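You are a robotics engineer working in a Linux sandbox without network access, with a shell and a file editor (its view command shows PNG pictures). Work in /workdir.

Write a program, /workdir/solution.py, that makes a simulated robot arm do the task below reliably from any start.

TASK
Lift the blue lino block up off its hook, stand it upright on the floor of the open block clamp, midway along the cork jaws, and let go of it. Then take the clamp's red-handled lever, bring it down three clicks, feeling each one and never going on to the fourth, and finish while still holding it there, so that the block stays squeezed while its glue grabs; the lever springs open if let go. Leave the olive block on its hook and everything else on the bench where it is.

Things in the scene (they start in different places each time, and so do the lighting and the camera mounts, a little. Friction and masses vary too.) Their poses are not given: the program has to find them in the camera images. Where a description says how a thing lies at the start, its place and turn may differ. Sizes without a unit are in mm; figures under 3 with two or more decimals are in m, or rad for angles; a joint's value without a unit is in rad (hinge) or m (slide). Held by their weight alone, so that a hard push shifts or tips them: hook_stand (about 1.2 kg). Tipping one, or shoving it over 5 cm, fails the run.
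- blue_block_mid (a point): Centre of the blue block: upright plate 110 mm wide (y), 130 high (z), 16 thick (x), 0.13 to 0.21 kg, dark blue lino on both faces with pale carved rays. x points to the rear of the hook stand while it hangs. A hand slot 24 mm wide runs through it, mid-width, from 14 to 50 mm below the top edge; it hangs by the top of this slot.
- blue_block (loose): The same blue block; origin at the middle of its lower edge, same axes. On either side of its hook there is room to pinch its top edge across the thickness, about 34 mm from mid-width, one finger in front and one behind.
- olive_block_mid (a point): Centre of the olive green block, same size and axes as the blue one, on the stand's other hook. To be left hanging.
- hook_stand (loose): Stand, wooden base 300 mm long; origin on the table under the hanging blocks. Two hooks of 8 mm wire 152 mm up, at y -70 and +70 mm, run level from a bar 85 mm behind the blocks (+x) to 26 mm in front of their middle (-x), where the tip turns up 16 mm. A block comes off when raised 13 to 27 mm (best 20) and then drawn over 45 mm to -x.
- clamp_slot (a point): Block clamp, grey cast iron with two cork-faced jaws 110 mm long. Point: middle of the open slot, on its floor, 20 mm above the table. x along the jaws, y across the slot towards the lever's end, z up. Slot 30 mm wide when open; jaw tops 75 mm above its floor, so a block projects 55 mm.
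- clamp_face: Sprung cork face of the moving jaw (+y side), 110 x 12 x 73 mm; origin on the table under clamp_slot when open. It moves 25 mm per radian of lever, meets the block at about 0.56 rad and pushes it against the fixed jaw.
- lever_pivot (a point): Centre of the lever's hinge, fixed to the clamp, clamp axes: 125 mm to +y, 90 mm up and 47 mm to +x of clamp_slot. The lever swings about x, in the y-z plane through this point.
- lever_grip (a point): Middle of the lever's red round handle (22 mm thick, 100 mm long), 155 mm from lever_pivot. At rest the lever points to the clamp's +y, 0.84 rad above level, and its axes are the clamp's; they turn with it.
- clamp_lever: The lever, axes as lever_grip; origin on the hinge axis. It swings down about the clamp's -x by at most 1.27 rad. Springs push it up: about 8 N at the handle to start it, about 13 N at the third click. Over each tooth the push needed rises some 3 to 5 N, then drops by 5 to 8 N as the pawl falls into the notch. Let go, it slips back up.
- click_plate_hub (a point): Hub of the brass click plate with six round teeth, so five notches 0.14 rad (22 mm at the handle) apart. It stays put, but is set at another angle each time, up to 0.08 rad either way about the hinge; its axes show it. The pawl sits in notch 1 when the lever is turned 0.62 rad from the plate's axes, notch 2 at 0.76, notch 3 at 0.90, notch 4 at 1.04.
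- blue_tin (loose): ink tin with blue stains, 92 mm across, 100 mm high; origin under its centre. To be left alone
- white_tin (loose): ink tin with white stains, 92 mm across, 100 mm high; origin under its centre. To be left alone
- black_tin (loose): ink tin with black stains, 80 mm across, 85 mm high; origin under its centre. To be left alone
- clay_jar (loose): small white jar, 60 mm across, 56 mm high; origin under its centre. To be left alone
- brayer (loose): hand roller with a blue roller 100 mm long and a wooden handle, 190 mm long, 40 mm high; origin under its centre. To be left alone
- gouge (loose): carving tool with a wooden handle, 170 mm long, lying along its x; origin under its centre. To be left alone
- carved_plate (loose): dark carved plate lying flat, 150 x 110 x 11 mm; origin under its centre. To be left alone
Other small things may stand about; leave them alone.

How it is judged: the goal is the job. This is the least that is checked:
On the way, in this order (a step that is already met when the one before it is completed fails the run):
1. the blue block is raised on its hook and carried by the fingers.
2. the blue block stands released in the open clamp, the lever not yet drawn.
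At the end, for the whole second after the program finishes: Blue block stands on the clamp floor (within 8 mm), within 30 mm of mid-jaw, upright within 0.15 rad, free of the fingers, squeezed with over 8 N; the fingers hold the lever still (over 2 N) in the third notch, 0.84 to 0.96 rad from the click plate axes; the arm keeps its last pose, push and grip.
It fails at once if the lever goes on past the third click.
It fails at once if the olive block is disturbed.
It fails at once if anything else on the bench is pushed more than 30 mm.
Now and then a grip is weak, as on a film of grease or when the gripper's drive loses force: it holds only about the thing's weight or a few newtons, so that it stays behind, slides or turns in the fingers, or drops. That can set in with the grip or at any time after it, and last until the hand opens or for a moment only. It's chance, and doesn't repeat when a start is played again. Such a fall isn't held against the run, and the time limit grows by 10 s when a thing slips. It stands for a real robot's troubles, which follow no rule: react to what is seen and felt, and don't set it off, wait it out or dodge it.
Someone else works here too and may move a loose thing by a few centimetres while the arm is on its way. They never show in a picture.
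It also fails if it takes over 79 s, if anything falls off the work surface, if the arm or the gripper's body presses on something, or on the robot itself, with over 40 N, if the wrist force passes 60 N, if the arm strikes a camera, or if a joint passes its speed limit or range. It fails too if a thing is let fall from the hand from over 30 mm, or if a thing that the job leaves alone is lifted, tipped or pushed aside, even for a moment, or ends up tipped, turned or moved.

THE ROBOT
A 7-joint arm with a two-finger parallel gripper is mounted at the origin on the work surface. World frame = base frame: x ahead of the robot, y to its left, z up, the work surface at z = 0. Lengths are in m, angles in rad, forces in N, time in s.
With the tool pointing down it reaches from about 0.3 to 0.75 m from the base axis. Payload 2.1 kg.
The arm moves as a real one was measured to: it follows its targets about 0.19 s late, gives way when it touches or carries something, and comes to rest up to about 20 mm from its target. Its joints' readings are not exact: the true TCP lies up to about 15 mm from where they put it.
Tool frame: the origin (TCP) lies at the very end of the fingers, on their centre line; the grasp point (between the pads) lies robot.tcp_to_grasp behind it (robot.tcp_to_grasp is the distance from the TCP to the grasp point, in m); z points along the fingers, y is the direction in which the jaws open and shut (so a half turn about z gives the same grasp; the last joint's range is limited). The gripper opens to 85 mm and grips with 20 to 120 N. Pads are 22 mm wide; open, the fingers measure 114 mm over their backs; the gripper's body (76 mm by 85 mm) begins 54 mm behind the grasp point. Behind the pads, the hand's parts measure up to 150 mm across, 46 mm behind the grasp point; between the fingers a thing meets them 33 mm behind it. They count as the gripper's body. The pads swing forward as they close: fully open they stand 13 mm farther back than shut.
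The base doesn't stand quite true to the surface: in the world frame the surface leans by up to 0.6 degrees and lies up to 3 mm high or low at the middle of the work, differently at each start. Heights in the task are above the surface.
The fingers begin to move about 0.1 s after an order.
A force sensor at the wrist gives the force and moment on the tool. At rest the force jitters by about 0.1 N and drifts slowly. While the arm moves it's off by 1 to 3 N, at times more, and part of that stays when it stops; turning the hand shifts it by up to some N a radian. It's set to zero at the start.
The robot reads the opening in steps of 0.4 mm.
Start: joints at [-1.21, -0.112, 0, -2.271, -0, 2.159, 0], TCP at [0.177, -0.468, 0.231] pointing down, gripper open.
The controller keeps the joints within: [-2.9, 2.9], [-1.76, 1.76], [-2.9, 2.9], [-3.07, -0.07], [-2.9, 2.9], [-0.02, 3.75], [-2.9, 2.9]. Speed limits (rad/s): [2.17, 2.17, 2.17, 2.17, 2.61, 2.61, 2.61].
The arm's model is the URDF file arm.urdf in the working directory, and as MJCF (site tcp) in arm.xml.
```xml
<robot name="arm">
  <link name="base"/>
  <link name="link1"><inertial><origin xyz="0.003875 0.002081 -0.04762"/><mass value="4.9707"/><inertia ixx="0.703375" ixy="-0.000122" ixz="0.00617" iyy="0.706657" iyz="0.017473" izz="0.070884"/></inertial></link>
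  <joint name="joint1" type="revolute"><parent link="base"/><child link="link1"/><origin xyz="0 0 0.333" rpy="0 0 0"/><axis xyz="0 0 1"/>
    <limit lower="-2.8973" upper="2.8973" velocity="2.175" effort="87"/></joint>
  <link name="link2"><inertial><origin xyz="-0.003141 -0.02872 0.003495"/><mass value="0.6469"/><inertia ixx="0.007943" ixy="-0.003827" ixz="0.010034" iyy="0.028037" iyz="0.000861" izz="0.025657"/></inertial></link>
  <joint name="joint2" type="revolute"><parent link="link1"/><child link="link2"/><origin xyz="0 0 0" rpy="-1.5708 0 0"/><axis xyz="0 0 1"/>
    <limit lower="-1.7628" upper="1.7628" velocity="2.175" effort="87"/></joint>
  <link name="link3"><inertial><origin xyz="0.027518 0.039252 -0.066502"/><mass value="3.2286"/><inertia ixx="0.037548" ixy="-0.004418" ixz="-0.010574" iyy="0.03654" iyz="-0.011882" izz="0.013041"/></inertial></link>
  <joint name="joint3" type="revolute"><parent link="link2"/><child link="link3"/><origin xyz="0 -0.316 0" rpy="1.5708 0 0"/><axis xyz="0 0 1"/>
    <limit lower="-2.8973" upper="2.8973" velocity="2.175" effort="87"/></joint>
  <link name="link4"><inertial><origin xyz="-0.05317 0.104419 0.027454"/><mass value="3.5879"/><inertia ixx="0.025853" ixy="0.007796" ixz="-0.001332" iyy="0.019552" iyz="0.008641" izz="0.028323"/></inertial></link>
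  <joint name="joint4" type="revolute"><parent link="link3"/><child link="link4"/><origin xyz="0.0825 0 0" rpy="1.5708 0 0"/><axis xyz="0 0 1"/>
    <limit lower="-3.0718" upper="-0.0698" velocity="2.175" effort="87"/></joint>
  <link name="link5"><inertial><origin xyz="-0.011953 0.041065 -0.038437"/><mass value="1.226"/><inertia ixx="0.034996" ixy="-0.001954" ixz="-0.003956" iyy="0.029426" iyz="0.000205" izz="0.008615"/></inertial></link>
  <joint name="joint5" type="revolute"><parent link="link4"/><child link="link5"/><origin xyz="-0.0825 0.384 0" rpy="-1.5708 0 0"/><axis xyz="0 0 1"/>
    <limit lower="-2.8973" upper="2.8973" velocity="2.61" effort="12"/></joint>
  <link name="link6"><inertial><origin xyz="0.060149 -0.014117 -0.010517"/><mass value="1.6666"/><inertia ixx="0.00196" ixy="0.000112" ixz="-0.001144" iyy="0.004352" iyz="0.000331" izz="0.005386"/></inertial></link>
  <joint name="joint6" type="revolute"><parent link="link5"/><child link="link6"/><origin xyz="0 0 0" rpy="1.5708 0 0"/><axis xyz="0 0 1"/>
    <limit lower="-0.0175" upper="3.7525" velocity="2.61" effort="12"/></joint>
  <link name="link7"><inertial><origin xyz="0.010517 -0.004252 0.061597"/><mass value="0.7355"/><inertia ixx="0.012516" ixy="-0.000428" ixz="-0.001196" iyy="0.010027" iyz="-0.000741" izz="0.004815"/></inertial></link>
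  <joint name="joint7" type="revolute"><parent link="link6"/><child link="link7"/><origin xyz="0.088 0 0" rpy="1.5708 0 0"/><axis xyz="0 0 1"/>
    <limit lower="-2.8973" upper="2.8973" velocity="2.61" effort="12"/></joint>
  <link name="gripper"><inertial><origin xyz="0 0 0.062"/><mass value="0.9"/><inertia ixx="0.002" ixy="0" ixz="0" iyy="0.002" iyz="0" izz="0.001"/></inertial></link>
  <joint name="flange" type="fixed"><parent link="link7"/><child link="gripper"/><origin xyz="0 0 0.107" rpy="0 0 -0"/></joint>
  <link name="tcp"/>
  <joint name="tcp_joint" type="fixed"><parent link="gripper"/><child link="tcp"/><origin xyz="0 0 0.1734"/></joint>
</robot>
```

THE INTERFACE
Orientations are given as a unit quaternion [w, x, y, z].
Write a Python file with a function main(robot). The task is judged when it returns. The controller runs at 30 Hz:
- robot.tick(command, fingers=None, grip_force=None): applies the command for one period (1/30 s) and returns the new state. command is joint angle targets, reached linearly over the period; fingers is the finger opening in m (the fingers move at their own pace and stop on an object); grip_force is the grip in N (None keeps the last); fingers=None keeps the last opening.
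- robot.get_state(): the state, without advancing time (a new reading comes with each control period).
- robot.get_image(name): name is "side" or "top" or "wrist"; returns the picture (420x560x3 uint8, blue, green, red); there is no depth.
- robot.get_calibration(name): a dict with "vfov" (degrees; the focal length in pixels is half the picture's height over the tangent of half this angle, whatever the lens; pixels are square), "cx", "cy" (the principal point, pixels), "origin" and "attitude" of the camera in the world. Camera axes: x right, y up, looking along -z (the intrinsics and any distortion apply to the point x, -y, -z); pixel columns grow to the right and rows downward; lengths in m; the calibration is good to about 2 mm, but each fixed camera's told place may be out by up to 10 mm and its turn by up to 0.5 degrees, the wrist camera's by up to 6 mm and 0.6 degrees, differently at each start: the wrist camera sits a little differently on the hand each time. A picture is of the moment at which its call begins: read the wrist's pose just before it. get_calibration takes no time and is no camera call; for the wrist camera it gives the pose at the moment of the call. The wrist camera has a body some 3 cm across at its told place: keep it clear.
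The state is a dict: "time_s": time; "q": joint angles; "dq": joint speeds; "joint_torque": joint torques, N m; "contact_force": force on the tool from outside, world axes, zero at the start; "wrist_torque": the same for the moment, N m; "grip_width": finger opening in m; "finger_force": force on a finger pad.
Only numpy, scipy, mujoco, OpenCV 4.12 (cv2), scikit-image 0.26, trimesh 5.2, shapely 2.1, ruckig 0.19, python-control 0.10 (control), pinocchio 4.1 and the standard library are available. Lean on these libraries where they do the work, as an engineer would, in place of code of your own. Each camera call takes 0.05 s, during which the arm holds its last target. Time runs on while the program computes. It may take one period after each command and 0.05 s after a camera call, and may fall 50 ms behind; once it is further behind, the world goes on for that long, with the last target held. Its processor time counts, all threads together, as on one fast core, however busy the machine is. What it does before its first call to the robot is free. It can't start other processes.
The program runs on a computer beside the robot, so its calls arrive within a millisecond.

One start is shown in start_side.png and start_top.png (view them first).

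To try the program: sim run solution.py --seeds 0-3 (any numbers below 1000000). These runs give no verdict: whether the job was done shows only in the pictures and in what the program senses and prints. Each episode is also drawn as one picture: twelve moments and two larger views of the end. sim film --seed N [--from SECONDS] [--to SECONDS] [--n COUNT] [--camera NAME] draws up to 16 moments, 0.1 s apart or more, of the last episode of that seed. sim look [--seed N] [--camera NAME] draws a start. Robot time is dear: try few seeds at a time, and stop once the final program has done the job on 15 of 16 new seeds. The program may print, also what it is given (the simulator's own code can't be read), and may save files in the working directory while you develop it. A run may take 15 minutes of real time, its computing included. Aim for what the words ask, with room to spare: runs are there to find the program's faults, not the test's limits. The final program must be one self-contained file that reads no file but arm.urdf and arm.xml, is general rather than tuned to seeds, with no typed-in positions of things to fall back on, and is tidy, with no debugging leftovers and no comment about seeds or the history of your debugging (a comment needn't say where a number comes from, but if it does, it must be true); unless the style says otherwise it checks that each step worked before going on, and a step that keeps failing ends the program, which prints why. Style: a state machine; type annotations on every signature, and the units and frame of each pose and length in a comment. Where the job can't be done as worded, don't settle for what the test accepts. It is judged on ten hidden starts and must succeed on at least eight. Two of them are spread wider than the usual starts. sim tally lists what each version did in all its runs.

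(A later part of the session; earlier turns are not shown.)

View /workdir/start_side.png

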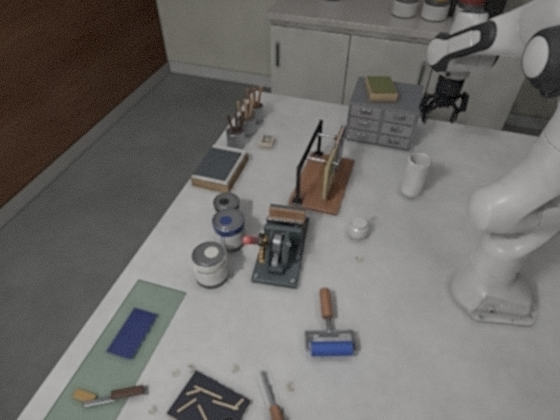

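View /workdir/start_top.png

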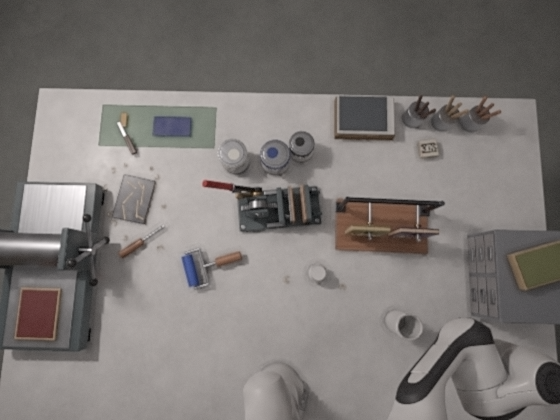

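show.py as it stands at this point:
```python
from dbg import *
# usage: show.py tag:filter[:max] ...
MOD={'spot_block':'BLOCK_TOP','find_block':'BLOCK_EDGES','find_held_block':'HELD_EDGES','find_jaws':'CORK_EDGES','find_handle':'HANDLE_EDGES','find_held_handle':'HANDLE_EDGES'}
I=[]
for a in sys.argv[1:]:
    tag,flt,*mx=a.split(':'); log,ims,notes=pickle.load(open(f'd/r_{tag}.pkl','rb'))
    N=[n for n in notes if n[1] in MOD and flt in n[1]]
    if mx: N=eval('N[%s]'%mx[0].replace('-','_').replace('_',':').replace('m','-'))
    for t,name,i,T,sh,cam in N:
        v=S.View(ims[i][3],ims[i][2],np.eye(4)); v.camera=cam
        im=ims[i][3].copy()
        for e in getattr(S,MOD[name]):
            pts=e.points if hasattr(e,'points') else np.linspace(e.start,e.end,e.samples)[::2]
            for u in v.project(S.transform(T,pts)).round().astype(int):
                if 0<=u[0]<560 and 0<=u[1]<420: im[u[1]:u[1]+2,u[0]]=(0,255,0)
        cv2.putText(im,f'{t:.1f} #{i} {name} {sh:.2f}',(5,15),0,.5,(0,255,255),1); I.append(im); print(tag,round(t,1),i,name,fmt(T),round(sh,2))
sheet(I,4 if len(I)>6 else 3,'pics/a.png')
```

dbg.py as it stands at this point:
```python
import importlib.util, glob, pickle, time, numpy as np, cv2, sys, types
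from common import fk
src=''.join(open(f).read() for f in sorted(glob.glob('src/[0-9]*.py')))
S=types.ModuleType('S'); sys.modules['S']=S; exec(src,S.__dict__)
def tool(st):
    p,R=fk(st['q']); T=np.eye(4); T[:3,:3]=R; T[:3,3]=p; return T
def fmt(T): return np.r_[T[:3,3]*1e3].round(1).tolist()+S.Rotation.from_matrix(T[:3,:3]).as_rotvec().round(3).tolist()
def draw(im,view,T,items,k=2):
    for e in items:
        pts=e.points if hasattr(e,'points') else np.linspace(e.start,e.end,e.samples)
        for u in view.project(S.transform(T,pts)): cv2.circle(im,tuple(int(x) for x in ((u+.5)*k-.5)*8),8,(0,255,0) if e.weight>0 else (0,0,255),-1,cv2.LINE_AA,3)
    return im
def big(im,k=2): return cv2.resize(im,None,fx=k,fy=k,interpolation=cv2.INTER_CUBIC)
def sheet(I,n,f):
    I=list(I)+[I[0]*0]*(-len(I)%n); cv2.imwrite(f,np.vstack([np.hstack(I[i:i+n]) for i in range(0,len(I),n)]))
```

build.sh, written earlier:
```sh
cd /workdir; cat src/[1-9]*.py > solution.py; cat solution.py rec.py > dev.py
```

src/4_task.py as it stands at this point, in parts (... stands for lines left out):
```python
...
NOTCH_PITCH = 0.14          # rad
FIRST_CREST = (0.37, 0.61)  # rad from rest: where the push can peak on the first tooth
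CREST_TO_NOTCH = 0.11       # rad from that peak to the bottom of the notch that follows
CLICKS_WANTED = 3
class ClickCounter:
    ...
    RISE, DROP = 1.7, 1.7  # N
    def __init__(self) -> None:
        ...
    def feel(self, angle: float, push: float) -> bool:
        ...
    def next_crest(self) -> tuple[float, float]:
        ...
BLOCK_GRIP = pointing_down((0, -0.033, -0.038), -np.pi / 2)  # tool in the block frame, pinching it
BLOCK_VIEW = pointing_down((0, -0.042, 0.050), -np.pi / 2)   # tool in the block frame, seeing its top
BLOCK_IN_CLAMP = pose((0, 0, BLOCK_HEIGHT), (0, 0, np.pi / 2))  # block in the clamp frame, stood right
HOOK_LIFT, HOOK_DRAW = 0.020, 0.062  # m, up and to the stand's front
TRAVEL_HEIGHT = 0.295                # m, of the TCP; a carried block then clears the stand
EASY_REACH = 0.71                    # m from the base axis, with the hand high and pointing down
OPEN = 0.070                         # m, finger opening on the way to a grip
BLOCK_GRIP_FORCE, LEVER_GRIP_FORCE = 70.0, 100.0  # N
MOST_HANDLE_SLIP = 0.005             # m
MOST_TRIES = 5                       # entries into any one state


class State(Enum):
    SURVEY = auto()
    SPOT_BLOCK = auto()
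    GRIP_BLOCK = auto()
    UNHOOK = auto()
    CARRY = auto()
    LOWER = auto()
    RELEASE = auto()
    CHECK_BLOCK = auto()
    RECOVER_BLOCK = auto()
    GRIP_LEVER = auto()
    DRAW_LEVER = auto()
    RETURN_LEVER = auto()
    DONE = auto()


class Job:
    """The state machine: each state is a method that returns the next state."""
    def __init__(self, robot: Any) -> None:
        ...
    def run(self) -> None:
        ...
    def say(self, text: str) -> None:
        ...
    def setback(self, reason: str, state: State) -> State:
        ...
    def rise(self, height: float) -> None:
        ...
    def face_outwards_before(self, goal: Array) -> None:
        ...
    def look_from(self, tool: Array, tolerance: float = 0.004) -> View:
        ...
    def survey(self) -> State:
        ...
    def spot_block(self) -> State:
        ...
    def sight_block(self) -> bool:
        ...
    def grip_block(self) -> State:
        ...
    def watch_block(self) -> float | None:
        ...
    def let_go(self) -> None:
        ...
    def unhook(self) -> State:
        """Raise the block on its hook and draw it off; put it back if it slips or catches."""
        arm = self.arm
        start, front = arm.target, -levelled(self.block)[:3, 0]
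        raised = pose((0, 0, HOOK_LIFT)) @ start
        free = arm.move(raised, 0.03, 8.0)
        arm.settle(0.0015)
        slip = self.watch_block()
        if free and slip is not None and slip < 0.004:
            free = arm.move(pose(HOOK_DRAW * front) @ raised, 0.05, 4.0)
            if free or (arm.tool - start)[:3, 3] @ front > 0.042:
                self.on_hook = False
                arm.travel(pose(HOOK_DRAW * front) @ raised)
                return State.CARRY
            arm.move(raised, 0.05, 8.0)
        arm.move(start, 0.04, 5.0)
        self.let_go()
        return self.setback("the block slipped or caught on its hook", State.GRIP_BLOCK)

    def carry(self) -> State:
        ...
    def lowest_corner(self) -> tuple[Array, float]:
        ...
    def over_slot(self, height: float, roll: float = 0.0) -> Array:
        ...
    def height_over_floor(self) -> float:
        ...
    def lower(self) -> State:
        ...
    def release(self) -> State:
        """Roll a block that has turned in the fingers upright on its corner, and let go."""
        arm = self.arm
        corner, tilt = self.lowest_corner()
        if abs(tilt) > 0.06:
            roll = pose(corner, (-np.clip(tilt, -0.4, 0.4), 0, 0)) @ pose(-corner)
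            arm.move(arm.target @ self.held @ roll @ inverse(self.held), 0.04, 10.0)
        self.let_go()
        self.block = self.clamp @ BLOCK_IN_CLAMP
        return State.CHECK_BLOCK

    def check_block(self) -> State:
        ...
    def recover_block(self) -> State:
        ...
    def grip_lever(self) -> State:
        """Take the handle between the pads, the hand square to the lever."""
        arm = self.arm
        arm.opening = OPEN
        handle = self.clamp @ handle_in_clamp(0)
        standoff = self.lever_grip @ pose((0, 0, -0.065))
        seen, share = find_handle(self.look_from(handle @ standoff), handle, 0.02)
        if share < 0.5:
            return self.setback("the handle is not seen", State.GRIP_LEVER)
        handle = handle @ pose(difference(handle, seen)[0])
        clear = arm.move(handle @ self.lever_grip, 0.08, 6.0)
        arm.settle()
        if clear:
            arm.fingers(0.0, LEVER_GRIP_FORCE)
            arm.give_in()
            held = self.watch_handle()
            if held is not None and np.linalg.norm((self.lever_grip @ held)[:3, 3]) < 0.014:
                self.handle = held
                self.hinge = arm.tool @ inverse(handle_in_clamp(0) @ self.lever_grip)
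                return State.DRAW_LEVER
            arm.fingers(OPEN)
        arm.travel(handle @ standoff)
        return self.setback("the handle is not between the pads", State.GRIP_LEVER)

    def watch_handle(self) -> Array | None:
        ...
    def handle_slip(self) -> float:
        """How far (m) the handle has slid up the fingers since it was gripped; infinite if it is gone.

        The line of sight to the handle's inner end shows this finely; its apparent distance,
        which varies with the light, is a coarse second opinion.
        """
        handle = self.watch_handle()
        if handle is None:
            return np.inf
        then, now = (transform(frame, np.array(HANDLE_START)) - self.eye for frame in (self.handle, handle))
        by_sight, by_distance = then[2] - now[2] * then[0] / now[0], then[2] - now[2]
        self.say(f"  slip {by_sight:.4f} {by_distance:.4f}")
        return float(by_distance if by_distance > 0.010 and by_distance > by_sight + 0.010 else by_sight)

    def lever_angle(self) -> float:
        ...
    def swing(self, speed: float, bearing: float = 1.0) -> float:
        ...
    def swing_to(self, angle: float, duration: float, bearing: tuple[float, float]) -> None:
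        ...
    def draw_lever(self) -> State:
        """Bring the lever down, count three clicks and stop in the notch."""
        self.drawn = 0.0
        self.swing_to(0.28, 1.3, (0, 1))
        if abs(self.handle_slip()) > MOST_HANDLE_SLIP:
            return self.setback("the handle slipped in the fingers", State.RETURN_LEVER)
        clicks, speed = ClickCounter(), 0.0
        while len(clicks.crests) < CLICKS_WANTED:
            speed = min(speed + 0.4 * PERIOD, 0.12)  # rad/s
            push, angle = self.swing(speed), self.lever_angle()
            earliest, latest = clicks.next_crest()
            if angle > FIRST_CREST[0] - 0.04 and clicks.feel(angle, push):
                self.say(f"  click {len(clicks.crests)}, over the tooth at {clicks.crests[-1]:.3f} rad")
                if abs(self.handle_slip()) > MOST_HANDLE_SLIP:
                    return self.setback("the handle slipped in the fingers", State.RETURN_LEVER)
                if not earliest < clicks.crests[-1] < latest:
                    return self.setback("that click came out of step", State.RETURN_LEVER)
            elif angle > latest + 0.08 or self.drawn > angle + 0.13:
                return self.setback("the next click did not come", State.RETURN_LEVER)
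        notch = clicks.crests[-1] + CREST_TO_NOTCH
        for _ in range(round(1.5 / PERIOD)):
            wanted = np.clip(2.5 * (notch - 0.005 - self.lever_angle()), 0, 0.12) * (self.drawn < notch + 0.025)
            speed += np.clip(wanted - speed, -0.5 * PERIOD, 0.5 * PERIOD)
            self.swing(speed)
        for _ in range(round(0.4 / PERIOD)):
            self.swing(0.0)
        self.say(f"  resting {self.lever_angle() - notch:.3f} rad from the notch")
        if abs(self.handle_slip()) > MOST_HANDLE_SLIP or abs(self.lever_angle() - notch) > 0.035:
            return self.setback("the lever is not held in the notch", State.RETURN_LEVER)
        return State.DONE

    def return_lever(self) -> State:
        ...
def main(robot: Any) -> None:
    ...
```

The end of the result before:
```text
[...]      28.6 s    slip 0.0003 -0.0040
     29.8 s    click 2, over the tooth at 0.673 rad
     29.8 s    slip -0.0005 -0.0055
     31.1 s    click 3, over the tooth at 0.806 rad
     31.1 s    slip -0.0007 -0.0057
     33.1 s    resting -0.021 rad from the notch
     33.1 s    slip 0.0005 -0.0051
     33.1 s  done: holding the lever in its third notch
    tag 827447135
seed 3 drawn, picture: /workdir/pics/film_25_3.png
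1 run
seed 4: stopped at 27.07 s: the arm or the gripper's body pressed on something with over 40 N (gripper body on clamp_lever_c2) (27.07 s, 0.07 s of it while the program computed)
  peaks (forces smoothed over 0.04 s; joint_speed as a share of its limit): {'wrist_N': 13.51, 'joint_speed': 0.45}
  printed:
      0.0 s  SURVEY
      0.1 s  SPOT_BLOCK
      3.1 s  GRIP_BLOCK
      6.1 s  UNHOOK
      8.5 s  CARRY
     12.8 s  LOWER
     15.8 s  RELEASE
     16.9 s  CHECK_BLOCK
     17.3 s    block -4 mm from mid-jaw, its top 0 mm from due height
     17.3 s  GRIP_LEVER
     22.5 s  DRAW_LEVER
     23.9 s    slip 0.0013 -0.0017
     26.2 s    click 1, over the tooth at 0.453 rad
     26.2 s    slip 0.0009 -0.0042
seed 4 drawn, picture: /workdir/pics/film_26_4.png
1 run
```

```bash
cd /workdir; sim film --seed 4 --from 26.6 --to 27.1 --n 6 --camera wrist; python show.py 827447135:held_block:2-10; ls -t d | head -3
```

View /workdir/pics/a.png

```text
picture: /workdir/pics/part_0_4.png
827447135 6.3 6 find_held_block [488.6, -488.5, 192.7, -0.022, 0.003, 0.019] 1.0
827447135 8.6 7 find_held_block [426.4, -488.1, 332.4, 0.011, 0.0, 0.023] 1.0
827447135 12.9 9 find_held_block [477.1, 171.3, 327.6, -0.03, -0.031, 1.611] 1.0
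827447135 13.9 11 find_held_block [500.6, 166.4, 267.8, -0.055, -0.056, 1.624] 1.0
827447135 15.1 12 find_held_block [469.7, 109.5, 245.9, -0.045, -0.04, 1.622] 1.0
827447135 16.4 13 find_held_block [474.1, 110.6, 167.2, -0.035, -0.034, 1.619] 1.0
r_827447135.pkl
r_783491390.pkl
r_604186331.pkl
```

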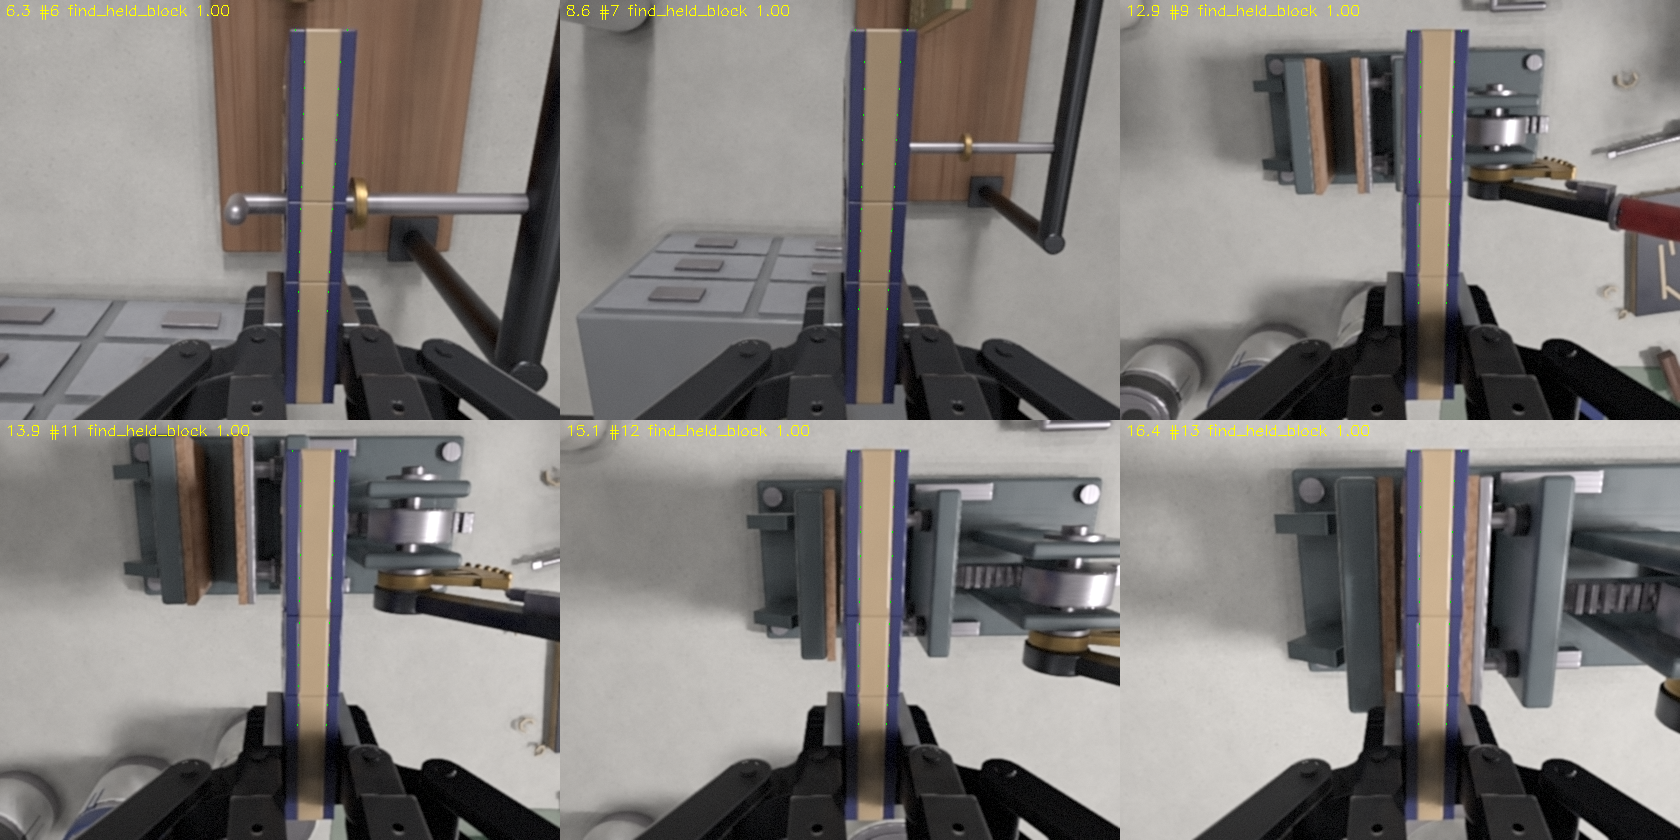

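View /workdir/pics/part_0_4.png

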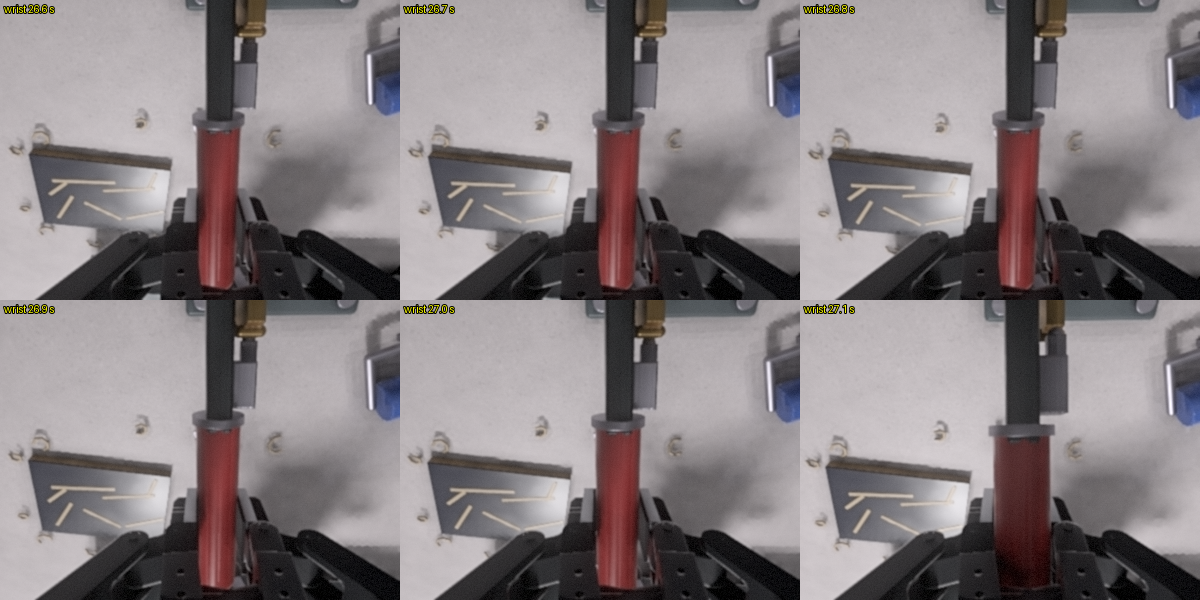

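```bash
cd /workdir; cat > v.py <<'E'
from dbg import *
np.set_printoptions(precision=1,suppress=True,linewidth=200)
for f in sorted(glob.glob('d/r_*')):
    log,ims,notes=pickle.load(open(f,'rb'))
    N=[n for n in notes if n[1]=='find_held_block']
    if not N: continue
    H=[S.BLOCK_GRIP@S.inverse(tool(ims[n[2]][1]))@n[3] for n in N]
    print(f[4:13],'x',np.array([h[0,3] for h in H])*1e3,'y',np.array([h[1,3] for h in H])*1e3,'z',np.array([h[2,3] for h in H])*1e3,'tilt',np.array([h[2,1] for h in H])*100,min(n[4] for n in N))
    st=[(n[0],n[2]) for n in notes if n[1]=='state']
    t=np.array([l[1]['time_s'] for l in log]); F=np.array([l[1]['contact_force'] for l in log]); F2=(F[1:]+F[:-1])/2
    T=[ims[n[2]][1]['time_s'] for n in N]
    def dev(a,d): i=np.searchsorted(t,a); return np.linalg.norm(F2[i:i+int(d*30)]-F[i-6:i].mean(0),axis=1).max().round(1)
    print('      force dev: descend',dev(T[0]-1.1,1.0),'draw',dev(T[2],1.25),'insert',dev(T[-2],1.2))
E
python v.py
```

```text
402591470 x [-0.6 -0.1 -0.1 -0.1  0.2  0.2  0.2  0.2] y [2.9 2.9 2.9 2.9 2.8 2.9 2.8 3.1] z [-2.9 -3.  -3.2 -3.2 -3.8 -3.8 -3.8 -3.4] tilt [ 0.4  0.3  0.6 -0.4  0.4  1.   1.3  0.1] 1.0
      force dev: descend 2.6 draw 1.2 insert 1.8
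403574458 x [1.6 0.4 0.4 0.6 0.7 0.7 0.7 0.5] y [2.2 2.4 2.4 2.3 2.  2.2 2.  2.4] z [-1.4 -1.3 -1.5 -2.4 -2.3 -2.5 -2.2 -1.2] tilt [-1.7 -2.5 -2.   2.4  1.1  2.7  1.2 -3.4] 1.0
      force dev: descend 2.0 draw 1.4 insert 1.6
436662071 x [0.6 0.  0.1 0.1 0.1 0.2 0.2 0.1] y [1.9 1.9 1.9 2.  1.7 1.7 1.6 1.6] z [ 0.2  0.2 -0.  -0.2 -0.2 -1.  -0.   1.3] tilt [1.5 1.  1.5 1.1 0.3 4.  2.6 0.6] 1.0
      force dev: descend 2.3 draw 1.1 insert 1.7
561078961 x [1.5 0.4 0.4 0.4 0.7 0.7 0.6 0.6] y [2.5 2.5 2.5 2.5 2.4 2.6 2.4 2.6] z [-1.4 -1.9 -2.  -1.6 -2.  -2.2 -0.9 -0.7] tilt [ 1.2  4.2  4.   0.9  2.1  4.2 -0.1  0.9] 1.0
      force dev: descend 2.2 draw 1.5 insert 1.2
561112436 x [0.7 0.1 0.1 0.2 0.2 0.2 0.2 0.1] y [2.8 2.7 2.7 2.7 2.5 2.6 2.4 2.4] z [-0.8 -0.9 -1.  -1.4 -1.3 -1.9 -1.3 -0.3] tilt [1.1 1.1 1.2 2.2 0.1 2.6 3.5 2.6] 1.0
      force dev: descend 2.0 draw 1.2 insert 1.4
561408185 x [-1.2 -0.4 -0.4 -0.3 -0.1 -0.1 -0.1 -0.2] y [2.3 2.3 2.3 2.3 2.2 2.5 2.2 2.4] z [-2.5 -2.5 -2.7 -2.6 -2.6 -2.6 -2.6 -2. ] tilt [2.5 2.2 2.6 1.8 2.1 2.5 2.8 0.9] 1.0
      force dev: descend 2.4 draw 1.6 insert 1.1
564064855 x [-0.3 -0.3 -0.3 -0.2 -0.  -0.  -0.1 -0. ] y [2.4 2.4 2.5 2.3 2.3 2.4 2.3 2.6] z [-2.2 -2.3 -2.6 -3.4 -2.8 -3.1 -2.2 -2.6] tilt [ 0.   0.3  1.   4.   1.1  0.7 -1.5  1.2] 1.0
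      force dev: descend 2.5 draw 1.3 insert 1.4
600093002 x [0.3 0.1 0.1 0.2 0.4 0.3 0.3 0.3] y [2.1 2.1 2.1 2.  2.  2.2 2.4 2.1] z [-1.  -1.1 -1.1 -1.7 -1.9 -1.3 -1.5 -1. ] tilt [ 0.1 -0.1 -0.6  1.3  2.3 -0.7  1.1 -1.4] 1.0
      force dev: descend 3.0 draw 1.1 insert 1.2
603523653 x [0.5 0.4 0.4 0.5 0.4 0.5 0.4 0.4] y [2.5 2.5 2.5 2.4 2.4 2.3 2.4 2.2] z [-1.7 -2.  -2.1 -2.3 -1.7 -2.6 -2.2 -1.2] tilt [-0.3  0.7  0.8  0.6 -2.   2.   0.7  1.1] 1.0
      force dev: descend 2.2 draw 1.3 insert 1.3
603875826 x [0.4 0.1 0.1 0.1 0.2 0.4 0.2 0.2] y [1.7 1.7 1.7 1.6 2.4 2.2 2.4 2.4] z [-1.8 -2.1 -2.4 -2.  -6.7 -8.  -6.9 -6.6] tilt [-0.1  1.4  2.2 -1.4 -6.3  2.  -4.4 -4.6] 1.0
      force dev: descend 2.2 draw 1.7 insert 1.3
604186331 x [-2.1 -0.5 -0.5 -0.3 -0.2 -0.2 -0.2 -0.3] y [2.2 2.3 2.3 2.2 2.1 2.4 2.4 2.4] z [-2.7 -2.4 -2.2 -3.2 -2.6 -2.4 -2.5 -1.8] tilt [ 1.5  2.7  1.6  6.2  2.6  2.6  2.7 -0.8] 1.0
      force dev: descend 2.8 draw 1.0 insert 1.6
783491390 x [ 0.8 -0.1 -0.5  0.3 -0.2 -0.2 -0.   0.   0.  -0.  -0.1] y [1.6 1.7 1.8 1.5 1.6 1.6 1.6 1.5 1.6 1.6 1.6] z [ -0.8  -1.1 -19.8  -0.9  -0.8  -1.1  -1.8  -1.6  -1.3  -1.   -0.1] tilt [ 0.6  1.1 -0.2  2.1  1.4  2.2  4.3  4.3  3.   1.3 -1.9] 1.0
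      force dev: descend 2.6 draw 3.9 insert 1.5
827447135 x [1.8 0.5 0.5 0.7 0.4 0.4 0.4 0.4] y [2.5 2.7 2.7 2.6 2.8 3.1 2.9 2.9] z [-0.4 -0.8 -0.8 -1.5 -5.  -4.4 -4.7 -4.7] tilt [-2.5 -2.1 -1.9  1.3 -3.8 -6.9 -5.4 -4.2] 1.0
      force dev: descend 2.5 draw 1.4 insert 1.7
```

```bash
cd /workdir; cat > ed.py <<'E'
def edit(f,*pairs):
    s=open(f).read()
    for a,b in pairs:
        assert a in s,(f,a); s=s.replace(a,b)
    open(f,'w').write(s)
E
python - <<'E'
from ed import edit
edit('src/4_task.py',("if abs(tilt) > 0.06:","if abs(tilt) > 0.12:"),("@ raised, 0.05, 4.0)","@ raised, 0.05, 3.5)"),
('''        self.swing_to(0.28, 1.3, (0, 1))
        if abs(self.handle_slip()) > MOST_HANDLE_SLIP:
            return self.setback("the handle slipped in the fingers", State.RETURN_LEVER)
''','''        for angle, duration, bearing in ((0.04, 0.6, (0, 1)), (0.29, 1.1, (1, 1))):  # the first tries the grip
            self.swing_to(angle, duration, bearing)
            if abs(self.handle_slip()) > MOST_HANDLE_SLIP:
                return self.setback("the handle slipped in the fingers", State.RETURN_LEVER)
'''),
('''        for _ in range(round(1.5 / PERIOD)):
            wanted = np.clip(2.5 * (notch - 0.005 - self.lever_angle()), 0, 0.12) * (self.drawn < notch + 0.025)
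            speed += np.clip(wanted - speed, -0.5 * PERIOD, 0.5 * PERIOD)
            self.swing(speed)
        for _ in range(round(0.4 / PERIOD)):
            self.swing(0.0)
''','''        for _ in range(round(1.3 / PERIOD)):
            going = self.lever_angle() < notch - 0.02 and self.drawn < notch + 0.025
            speed += np.clip(0.1 * going - speed, -0.5 * PERIOD, 0.5 * PERIOD)
            self.swing(speed)
'''))
E
sh build.sh
cp dev.py dev_a.py; cat >> dev_a.py <<'E'
EASY_REACH=0.64
_cb=Job.check_block
def cb(s):
    r=_cb(s)
    if _ST.get('tilted') or r is not State.GRIP_LEVER: return r
    _ST['tilted']=1; a=s.arm; b=levelled(s.block)
    g=b@pose((0,-.033,-.019),(0.55,0,0))@pose((0,.033,.019))@BLOCK_GRIP
    a.travel(pose((0,0,.07))@g); a.move(g,.08,6); a.settle(); a.fingers(0,70)
    print('true held',difference(inverse(BLOCK_GRIP),inverse(a.tool)@b))
    s.held=inverse(BLOCK_GRIP); print(s.watch_block(),'seen',difference(inverse(BLOCK_GRIP),s.held))
    return State.CARRY
Job.check_block=cb
_hs=Job.handle_slip
def hs(s):
    r=_hs(s)
    if s.drawn>.7 and not _ST.get('fs'): _ST['fs']=1; return .02
    return r
Job.handle_slip=hs
E
cp dev.py dev_b.py; cat >> dev_b.py <<'E'
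FAULT=('LOWER',1.75,999,0.024)
_gl=Job.grip_lever
def gl(s):
    global FAULT
    if not _ST.get('f2'): _ST['f2']=1; _ST['over']=0; _ST['n']=0; FAULT=('DRAW_LEVER',-1,999,0.0225)
    return _gl(s)
Job.grip_lever=gl
_sb=Job.sight_block
def sb(s):
    r=_sb(s)
    if not s.on_hook and _ST.get('CHECK_BLOCK') and not _ST.get('off'): _ST['off']=1; s.clamp=s.clamp@pose((-.018,0,0))
    return r
Job.sight_block=sb
E
(sim run dev_a.py --seeds 3; sim run dev_b.py --seeds 6) > o.txt; cat o.txt
```

```text
seed 3: ran (21.57 s, 0.12 s of it while the program computed)
  peaks (forces smoothed over 0.04 s; joint_speed as a share of its limit): {'wrist_N': 15.59, 'joint_speed': 0.46}
  printed:
      0.0 s  SURVEY
      0.1 s  SPOT_BLOCK
      3.8 s  GRIP_BLOCK
      9.4 s  UNHOOK
     11.7 s  CARRY
     18.1 s    the jaws are not seen
     18.1 s  CARRY
     18.9 s    the jaws are not seen
     18.9 s  CARRY
     19.4 s    the jaws are not seen
     19.4 s  CARRY
     19.8 s    the jaws are not seen
     19.8 s  CARRY
     20.2 s    the jaws are not seen
    gave up: CARRY did not work in 5 tries
    tag 992207237
seed 3 drawn, picture: /workdir/pics/film_27_3.png
1 run
seed 6: ran (40.95 s, 0.12 s of it while the program computed)
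  peaks (forces smoothed over 0.04 s; joint_speed as a share of its limit): {'wrist_N': 18.51, 'joint_speed': 0.45}
  printed:
      0.0 s  SURVEY
      0.1 s  SPOT_BLOCK
      2.3 s  GRIP_BLOCK
      5.5 s  UNHOOK
      7.9 s  CARRY
     11.9 s  LOWER
     14.2 s    the block has left the fingers
     14.2 s  RECOVER_BLOCK
     15.7 s  CHECK_BLOCK
     16.2 s    block -28 mm from mid-jaw, its top -0 mm from due height
     16.2 s    the block does not stand right
     16.2 s  GRIP_BLOCK
     18.6 s  LOWER
     20.0 s  RELEASE
     21.1 s  CHECK_BLOCK
     21.5 s    block -4 mm from mid-jaw, its top -0 mm from due height
     21.5 s  GRIP_LEVER
     26.7 s  DRAW_LEVER
     27.4 s    slip 0.0083 0.0198
     27.4 s    the handle slipped in the fingers
     27.4 s  RETURN_LEVER
     27.4 s    slip 0.0082 0.0203
     29.3 s  GRIP_LEVER
     31.2 s  DRAW_LEVER
     31.9 s    slip 0.0002 -0.0006
     33.0 s    slip 0.0002 -0.0012
     35.8 s    click 1, over the tooth at 0.513 rad
     35.8 s    slip -0.0000 0.0022
     37.1 s    click 2, over the tooth at 0.643 rad
     37.1 s    slip 0.0003 -0.0063
     38.2 s    click 3, over the tooth at 0.772 rad
     38.2 s    slip 0.0005 -0.0065
     39.6 s    resting -0.003 rad from the notch
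     39.6 s    slip 0.0019 -0.0088
     39.6 s  done: holding the lever in its third notch
    tag 34316728
seed 6 drawn, picture: /workdir/pics/film_28_6.png
1 run
```

```bash
cd /workdir; python show.py 992207237:block:0-6 992207237:jaws:0-3  992207237:held:m3-
```

View /workdir/pics/a.png

```text
992207237 2.4 2 spot_block [487.4, -493.8, 174.0, 0.0, 0.0, 0.028] 0.28
992207237 7.3 3 spot_block [489.3, -489.7, 166.0, -0.0, -0.0, -3.114] 0.5
992207237 7.3 3 find_block [489.7, -488.9, 173.3, 0.001, -0.01, -3.113] 1.0
992207237 8.7 4 find_held_block [490.1, -487.4, 172.4, 0.001, -0.028, -3.109] 1.0
992207237 9.4 5 find_held_block [489.7, -487.4, 172.4, 0.001, -0.025, -3.107] 1.0
992207237 10.2 6 find_held_block [490.0, -486.6, 191.4, -0.002, -0.047, -3.11] 1.0
992207237 18.1 8 find_jaws [487.6, 143.0, 33.4, 0.0, -0.0, 0.037] 0.34
992207237 18.9 10 find_jaws [495.9, 146.5, 44.0, -0.0, 0.0, 0.044] 0.26
992207237 19.4 12 find_jaws [489.9, 146.3, 35.8, -0.0, 0.0, 0.047] 0.35
992207237 19.0 11 find_held_block [481.0, 171.8, 331.9, -0.073, -0.081, 1.616] 0.88
992207237 19.4 13 find_held_block [480.8, 171.7, 331.2, -0.063, -0.069, 1.619] 1.0
992207237 19.8 15 find_held_block [479.9, 171.9, 329.2, -0.05, -0.055, 1.622] 1.0
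```

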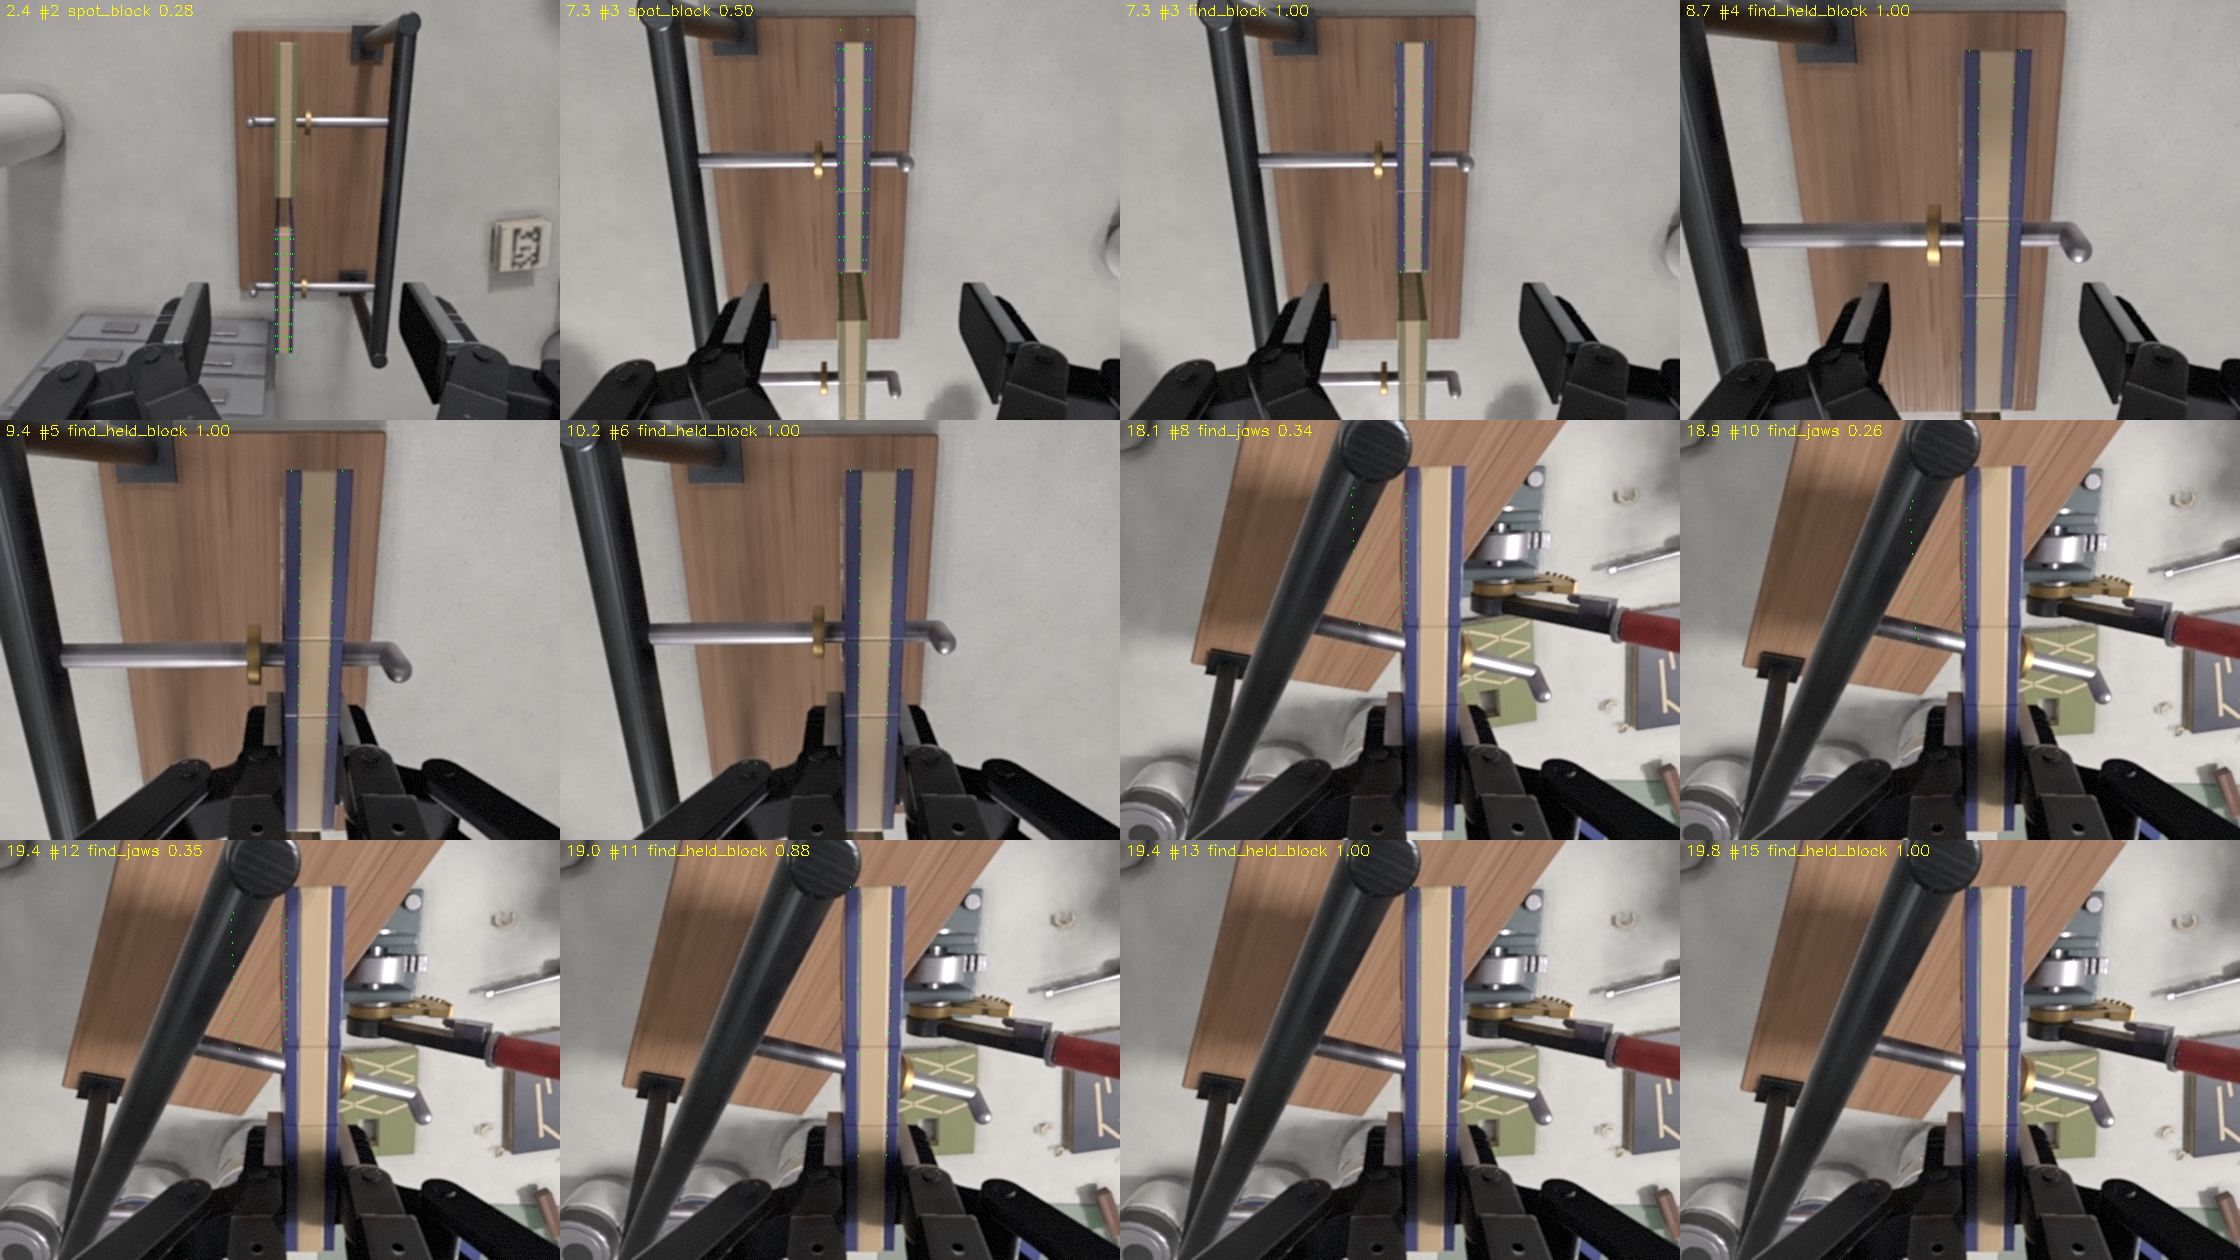

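```bash
cd /workdir; cat > v.py <<'E'
from dbg import *
log,ims,notes=pickle.load(open('d/r_992207237.pkl','rb'))
for l in log[::2]:
    s=l[1]
    if 10.1<s['time_s']<12.7: print(round(s['time_s'],2),(tool(s)[:3,3]*1e3).round(1),s['contact_force'].round(1))
E
python v.py
```

```text
10.12 [ 489.5 -455.7  155.1] [-2.7 -2.2 -1.4]
10.23 [ 489.5 -455.7  155.2] [-2.5 -2.6 -1.6]
10.3 [ 489.5 -455.8  155.2] [-2.7 -2.5 -1.7]
10.37 [ 489.5 -455.8  155.2] [-3.1 -2.2 -2.2]
10.43 [ 489.6 -455.8  155.3] [-3.2 -2.1 -2.2]
10.5 [ 490.  -455.8  155.5] [-3.7 -2.1 -1.6]
10.57 [ 491.7 -455.7  155.8] [-3.5 -1.9 -2.1]
10.63 [ 495.2 -455.3  156.2] [-3.8 -2.5 -2.5]
10.7 [ 500.2 -454.9  156.7] [-3.  -2.3 -2.1]
10.77 [ 506.3 -454.6  156.9] [-3.3 -2.2 -2.4]
10.83 [ 513.1 -454.2  156.9] [-3.5 -1.5 -1.8]
10.9 [ 519.9 -454.   156.6] [-3.1 -2.4 -2. ]
10.97 [ 526.5 -453.8  156.1] [-2.5 -2.1 -1.9]
11.03 [ 532.6 -453.7  155.6] [-2.8 -2.1 -2. ]
11.1 [ 538.  -453.7  155.2] [-2.3 -2.  -2.1]
11.17 [ 542.4 -454.   155. ] [-2.6 -1.9 -2.4]
11.23 [ 545.8 -454.2  155.1] [-2.7 -2.1 -1.6]
11.3 [ 548.  -454.5  155.2] [-5.3 -1.9 -2. ]
11.37 [ 547.9 -454.4  155.3] [-3.8 -1.8 -2.1]
11.43 [ 548.  -454.5  155.5] [-3.7 -1.9 -2.1]
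11.5 [ 548.  -454.5  155.5] [-3.9 -1.7 -2.3]
11.57 [ 548.  -454.5  155.5] [-4.1 -1.8 -2.2]
11.63 [ 548.  -454.5  155.5] [-4.3 -2.  -2.1]
11.7 [ 548.  -454.4  155.5] [-4.3 -2.2 -2.1]
11.77 [ 548.1 -454.4  155.5] [-4.4 -2.4 -2.2]
11.83 [ 548.1 -454.4  155.5] [-4.6 -2.5 -2.2]
11.9 [ 548.4 -454.6  156.1] [-4.4 -1.8 -3.8]
11.97 [ 550.2 -455.3  160.2] [-2.9 -1.9 -5.1]
12.03 [ 552.  -454.7  169.4] [ -2.1  -2.1 -12.7]
12.1 [ 551.8 -451.3  180. ] [ -3.3  -0.7 -13.4]
12.17 [ 551.1 -448.2  193.8] [ -3.5   0.3 -14.7]
12.23 [ 551.1 -446.9  211.4] [ -3.6  -0.1 -14.7]
12.3 [ 551.8 -447.5  231.6] [ -4.3   0.2 -13.6]
12.37 [ 552.9 -449.8  252.6] [ -3.2   0.3 -14.2]
12.43 [ 553.8 -450.8  270.8] [ -2.7   0.8 -13.6]
12.5 [ 554.8 -451.3  283.8] [ -1.   -2.  -10.9]
12.62 [ 554.9 -453.9  293.8] [ -1.3  -3.1 -13.2]
12.68 [ 554.6 -454.3  294.2] [ -1.8  -2.6 -15.4]
```

```bash
cd /workdir; python - <<'E'
from ed import edit
s=open('src/4_task.py').read()
a=s.index("        start, front = arm.target"); b=s.index("    def carry")
s=s[:a]+'''        across = levelled(self.block)[:3, 0]
        front = -np.sign(across @ self.stand[:3, 0]) * across
        raised = pose((0, 0, HOOK_LIFT)) @ arm.target
        drawn = pose(HOOK_DRAW * front) @ raised
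        way_back = [arm.target]
        free = arm.move(raised, 0.03, 8.0)
        arm.settle(0.0015)
        slip = self.watch_block()
        if free and slip is not None and slip < 0.004:
            way_back.append(raised)
            if arm.move(drawn, 0.05, 3.5):
                way_back.append(drawn)
                if arm.move(pose((0, 0, 0.02)) @ drawn, 0.05, 4.5):  # a hook still in the slot would be felt
                    self.on_hook = False
                    return State.CARRY
        if not all(arm.move(tool, 0.04, 8.0) for tool in reversed(way_back[1:])):
            raise StepFailed("the block is caught on its hook and will go neither on nor back")
        arm.move(way_back[0], 0.04, 5.0)
        self.let_go()
        return self.setback("the block slipped or caught on its hook", State.GRIP_BLOCK)

'''+s[b:]
open('src/4_task.py','w').write(s)
edit('src/4_task.py',('''        by_sight, by_distance = then[2] - now[2] * then[0] / now[0], then[2] - now[2]
''','''        to_grasp = LEVER_LENGTH / (LEVER_LENGTH + HANDLE_START[1])
        by_sight, by_distance = to_grasp * (then[2] - now[2] * then[0] / now[0]), then[2] - now[2]
'''),("MOST_HANDLE_SLIP = 0.005","MOST_HANDLE_SLIP = 0.006"))
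E
sed -n '/^EASY_REACH=0.64/,$p' dev_a.py > inj_a.py; sh build.sh; cat dev.py inj_a.py > dev_a.py; sim run dev_a.py --seeds 3
```

```text
seed 3: ran (66.88 s)
  peaks (forces smoothed over 0.04 s; joint_speed as a share of its limit): {'wrist_N': 17.03, 'joint_speed': 0.54}
  printed:
      0.0 s  SURVEY
      0.1 s  SPOT_BLOCK
      3.7 s  GRIP_BLOCK
      9.2 s  UNHOOK
     11.7 s  CARRY
     17.4 s  LOWER
     20.7 s  RELEASE
     21.7 s  CHECK_BLOCK
     22.1 s    block -0 mm from mid-jaw, its top -1 mm from due height
    true held (array([ 0.00079717,  0.00517908, -0.02129155]), array([-0.55014509, -0.00153384,  0.00070505]))
    0.043701848970732156 seen (array([ 0.00058294,  0.00175625, -0.02214884]), array([-4.01103218e-01,  1.66321559e-04,  1.85630198e-02]))
     25.0 s  CARRY
     28.9 s  LOWER
     32.8 s  RELEASE
     37.7 s  CHECK_BLOCK
     39.2 s    block 6 mm from mid-jaw, its top -2 mm from due height
     39.2 s  GRIP_LEVER
     45.1 s  DRAW_LEVER
     45.8 s    slip -0.0002 -0.0006
     47.0 s    slip 0.0008 -0.0033
     49.9 s    click 1, over the tooth at 0.546 rad
     49.9 s    slip 0.0012 -0.0033
     51.2 s    click 2, over the tooth at 0.678 rad
     51.2 s    slip 0.0003 -0.0041
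     51.2 s    the handle slipped in the fingers
     51.2 s  RETURN_LEVER
     51.3 s    slip 0.0003 -0.0041
     54.9 s  GRIP_LEVER
     56.8 s  DRAW_LEVER
     57.5 s    slip -0.0003 -0.0004
     58.6 s    slip 0.0007 -0.0029
     61.7 s    click 1, over the tooth at 0.549 rad
     61.7 s    slip 0.0010 -0.0031
     63.0 s    click 2, over the tooth at 0.683 rad
     63.0 s    slip -0.0000 -0.0037
     64.2 s    click 3, over the tooth at 0.815 rad
     64.2 s    slip -0.0016 -0.0043
     65.5 s    resting 0.004 rad from the notch
     65.5 s    slip 0.0015 -0.0036
     65.5 s  done: holding the lever in its third notch
    tag 139564387
seed 3 drawn, picture: /workdir/pics/film_29_3.png
1 run
```

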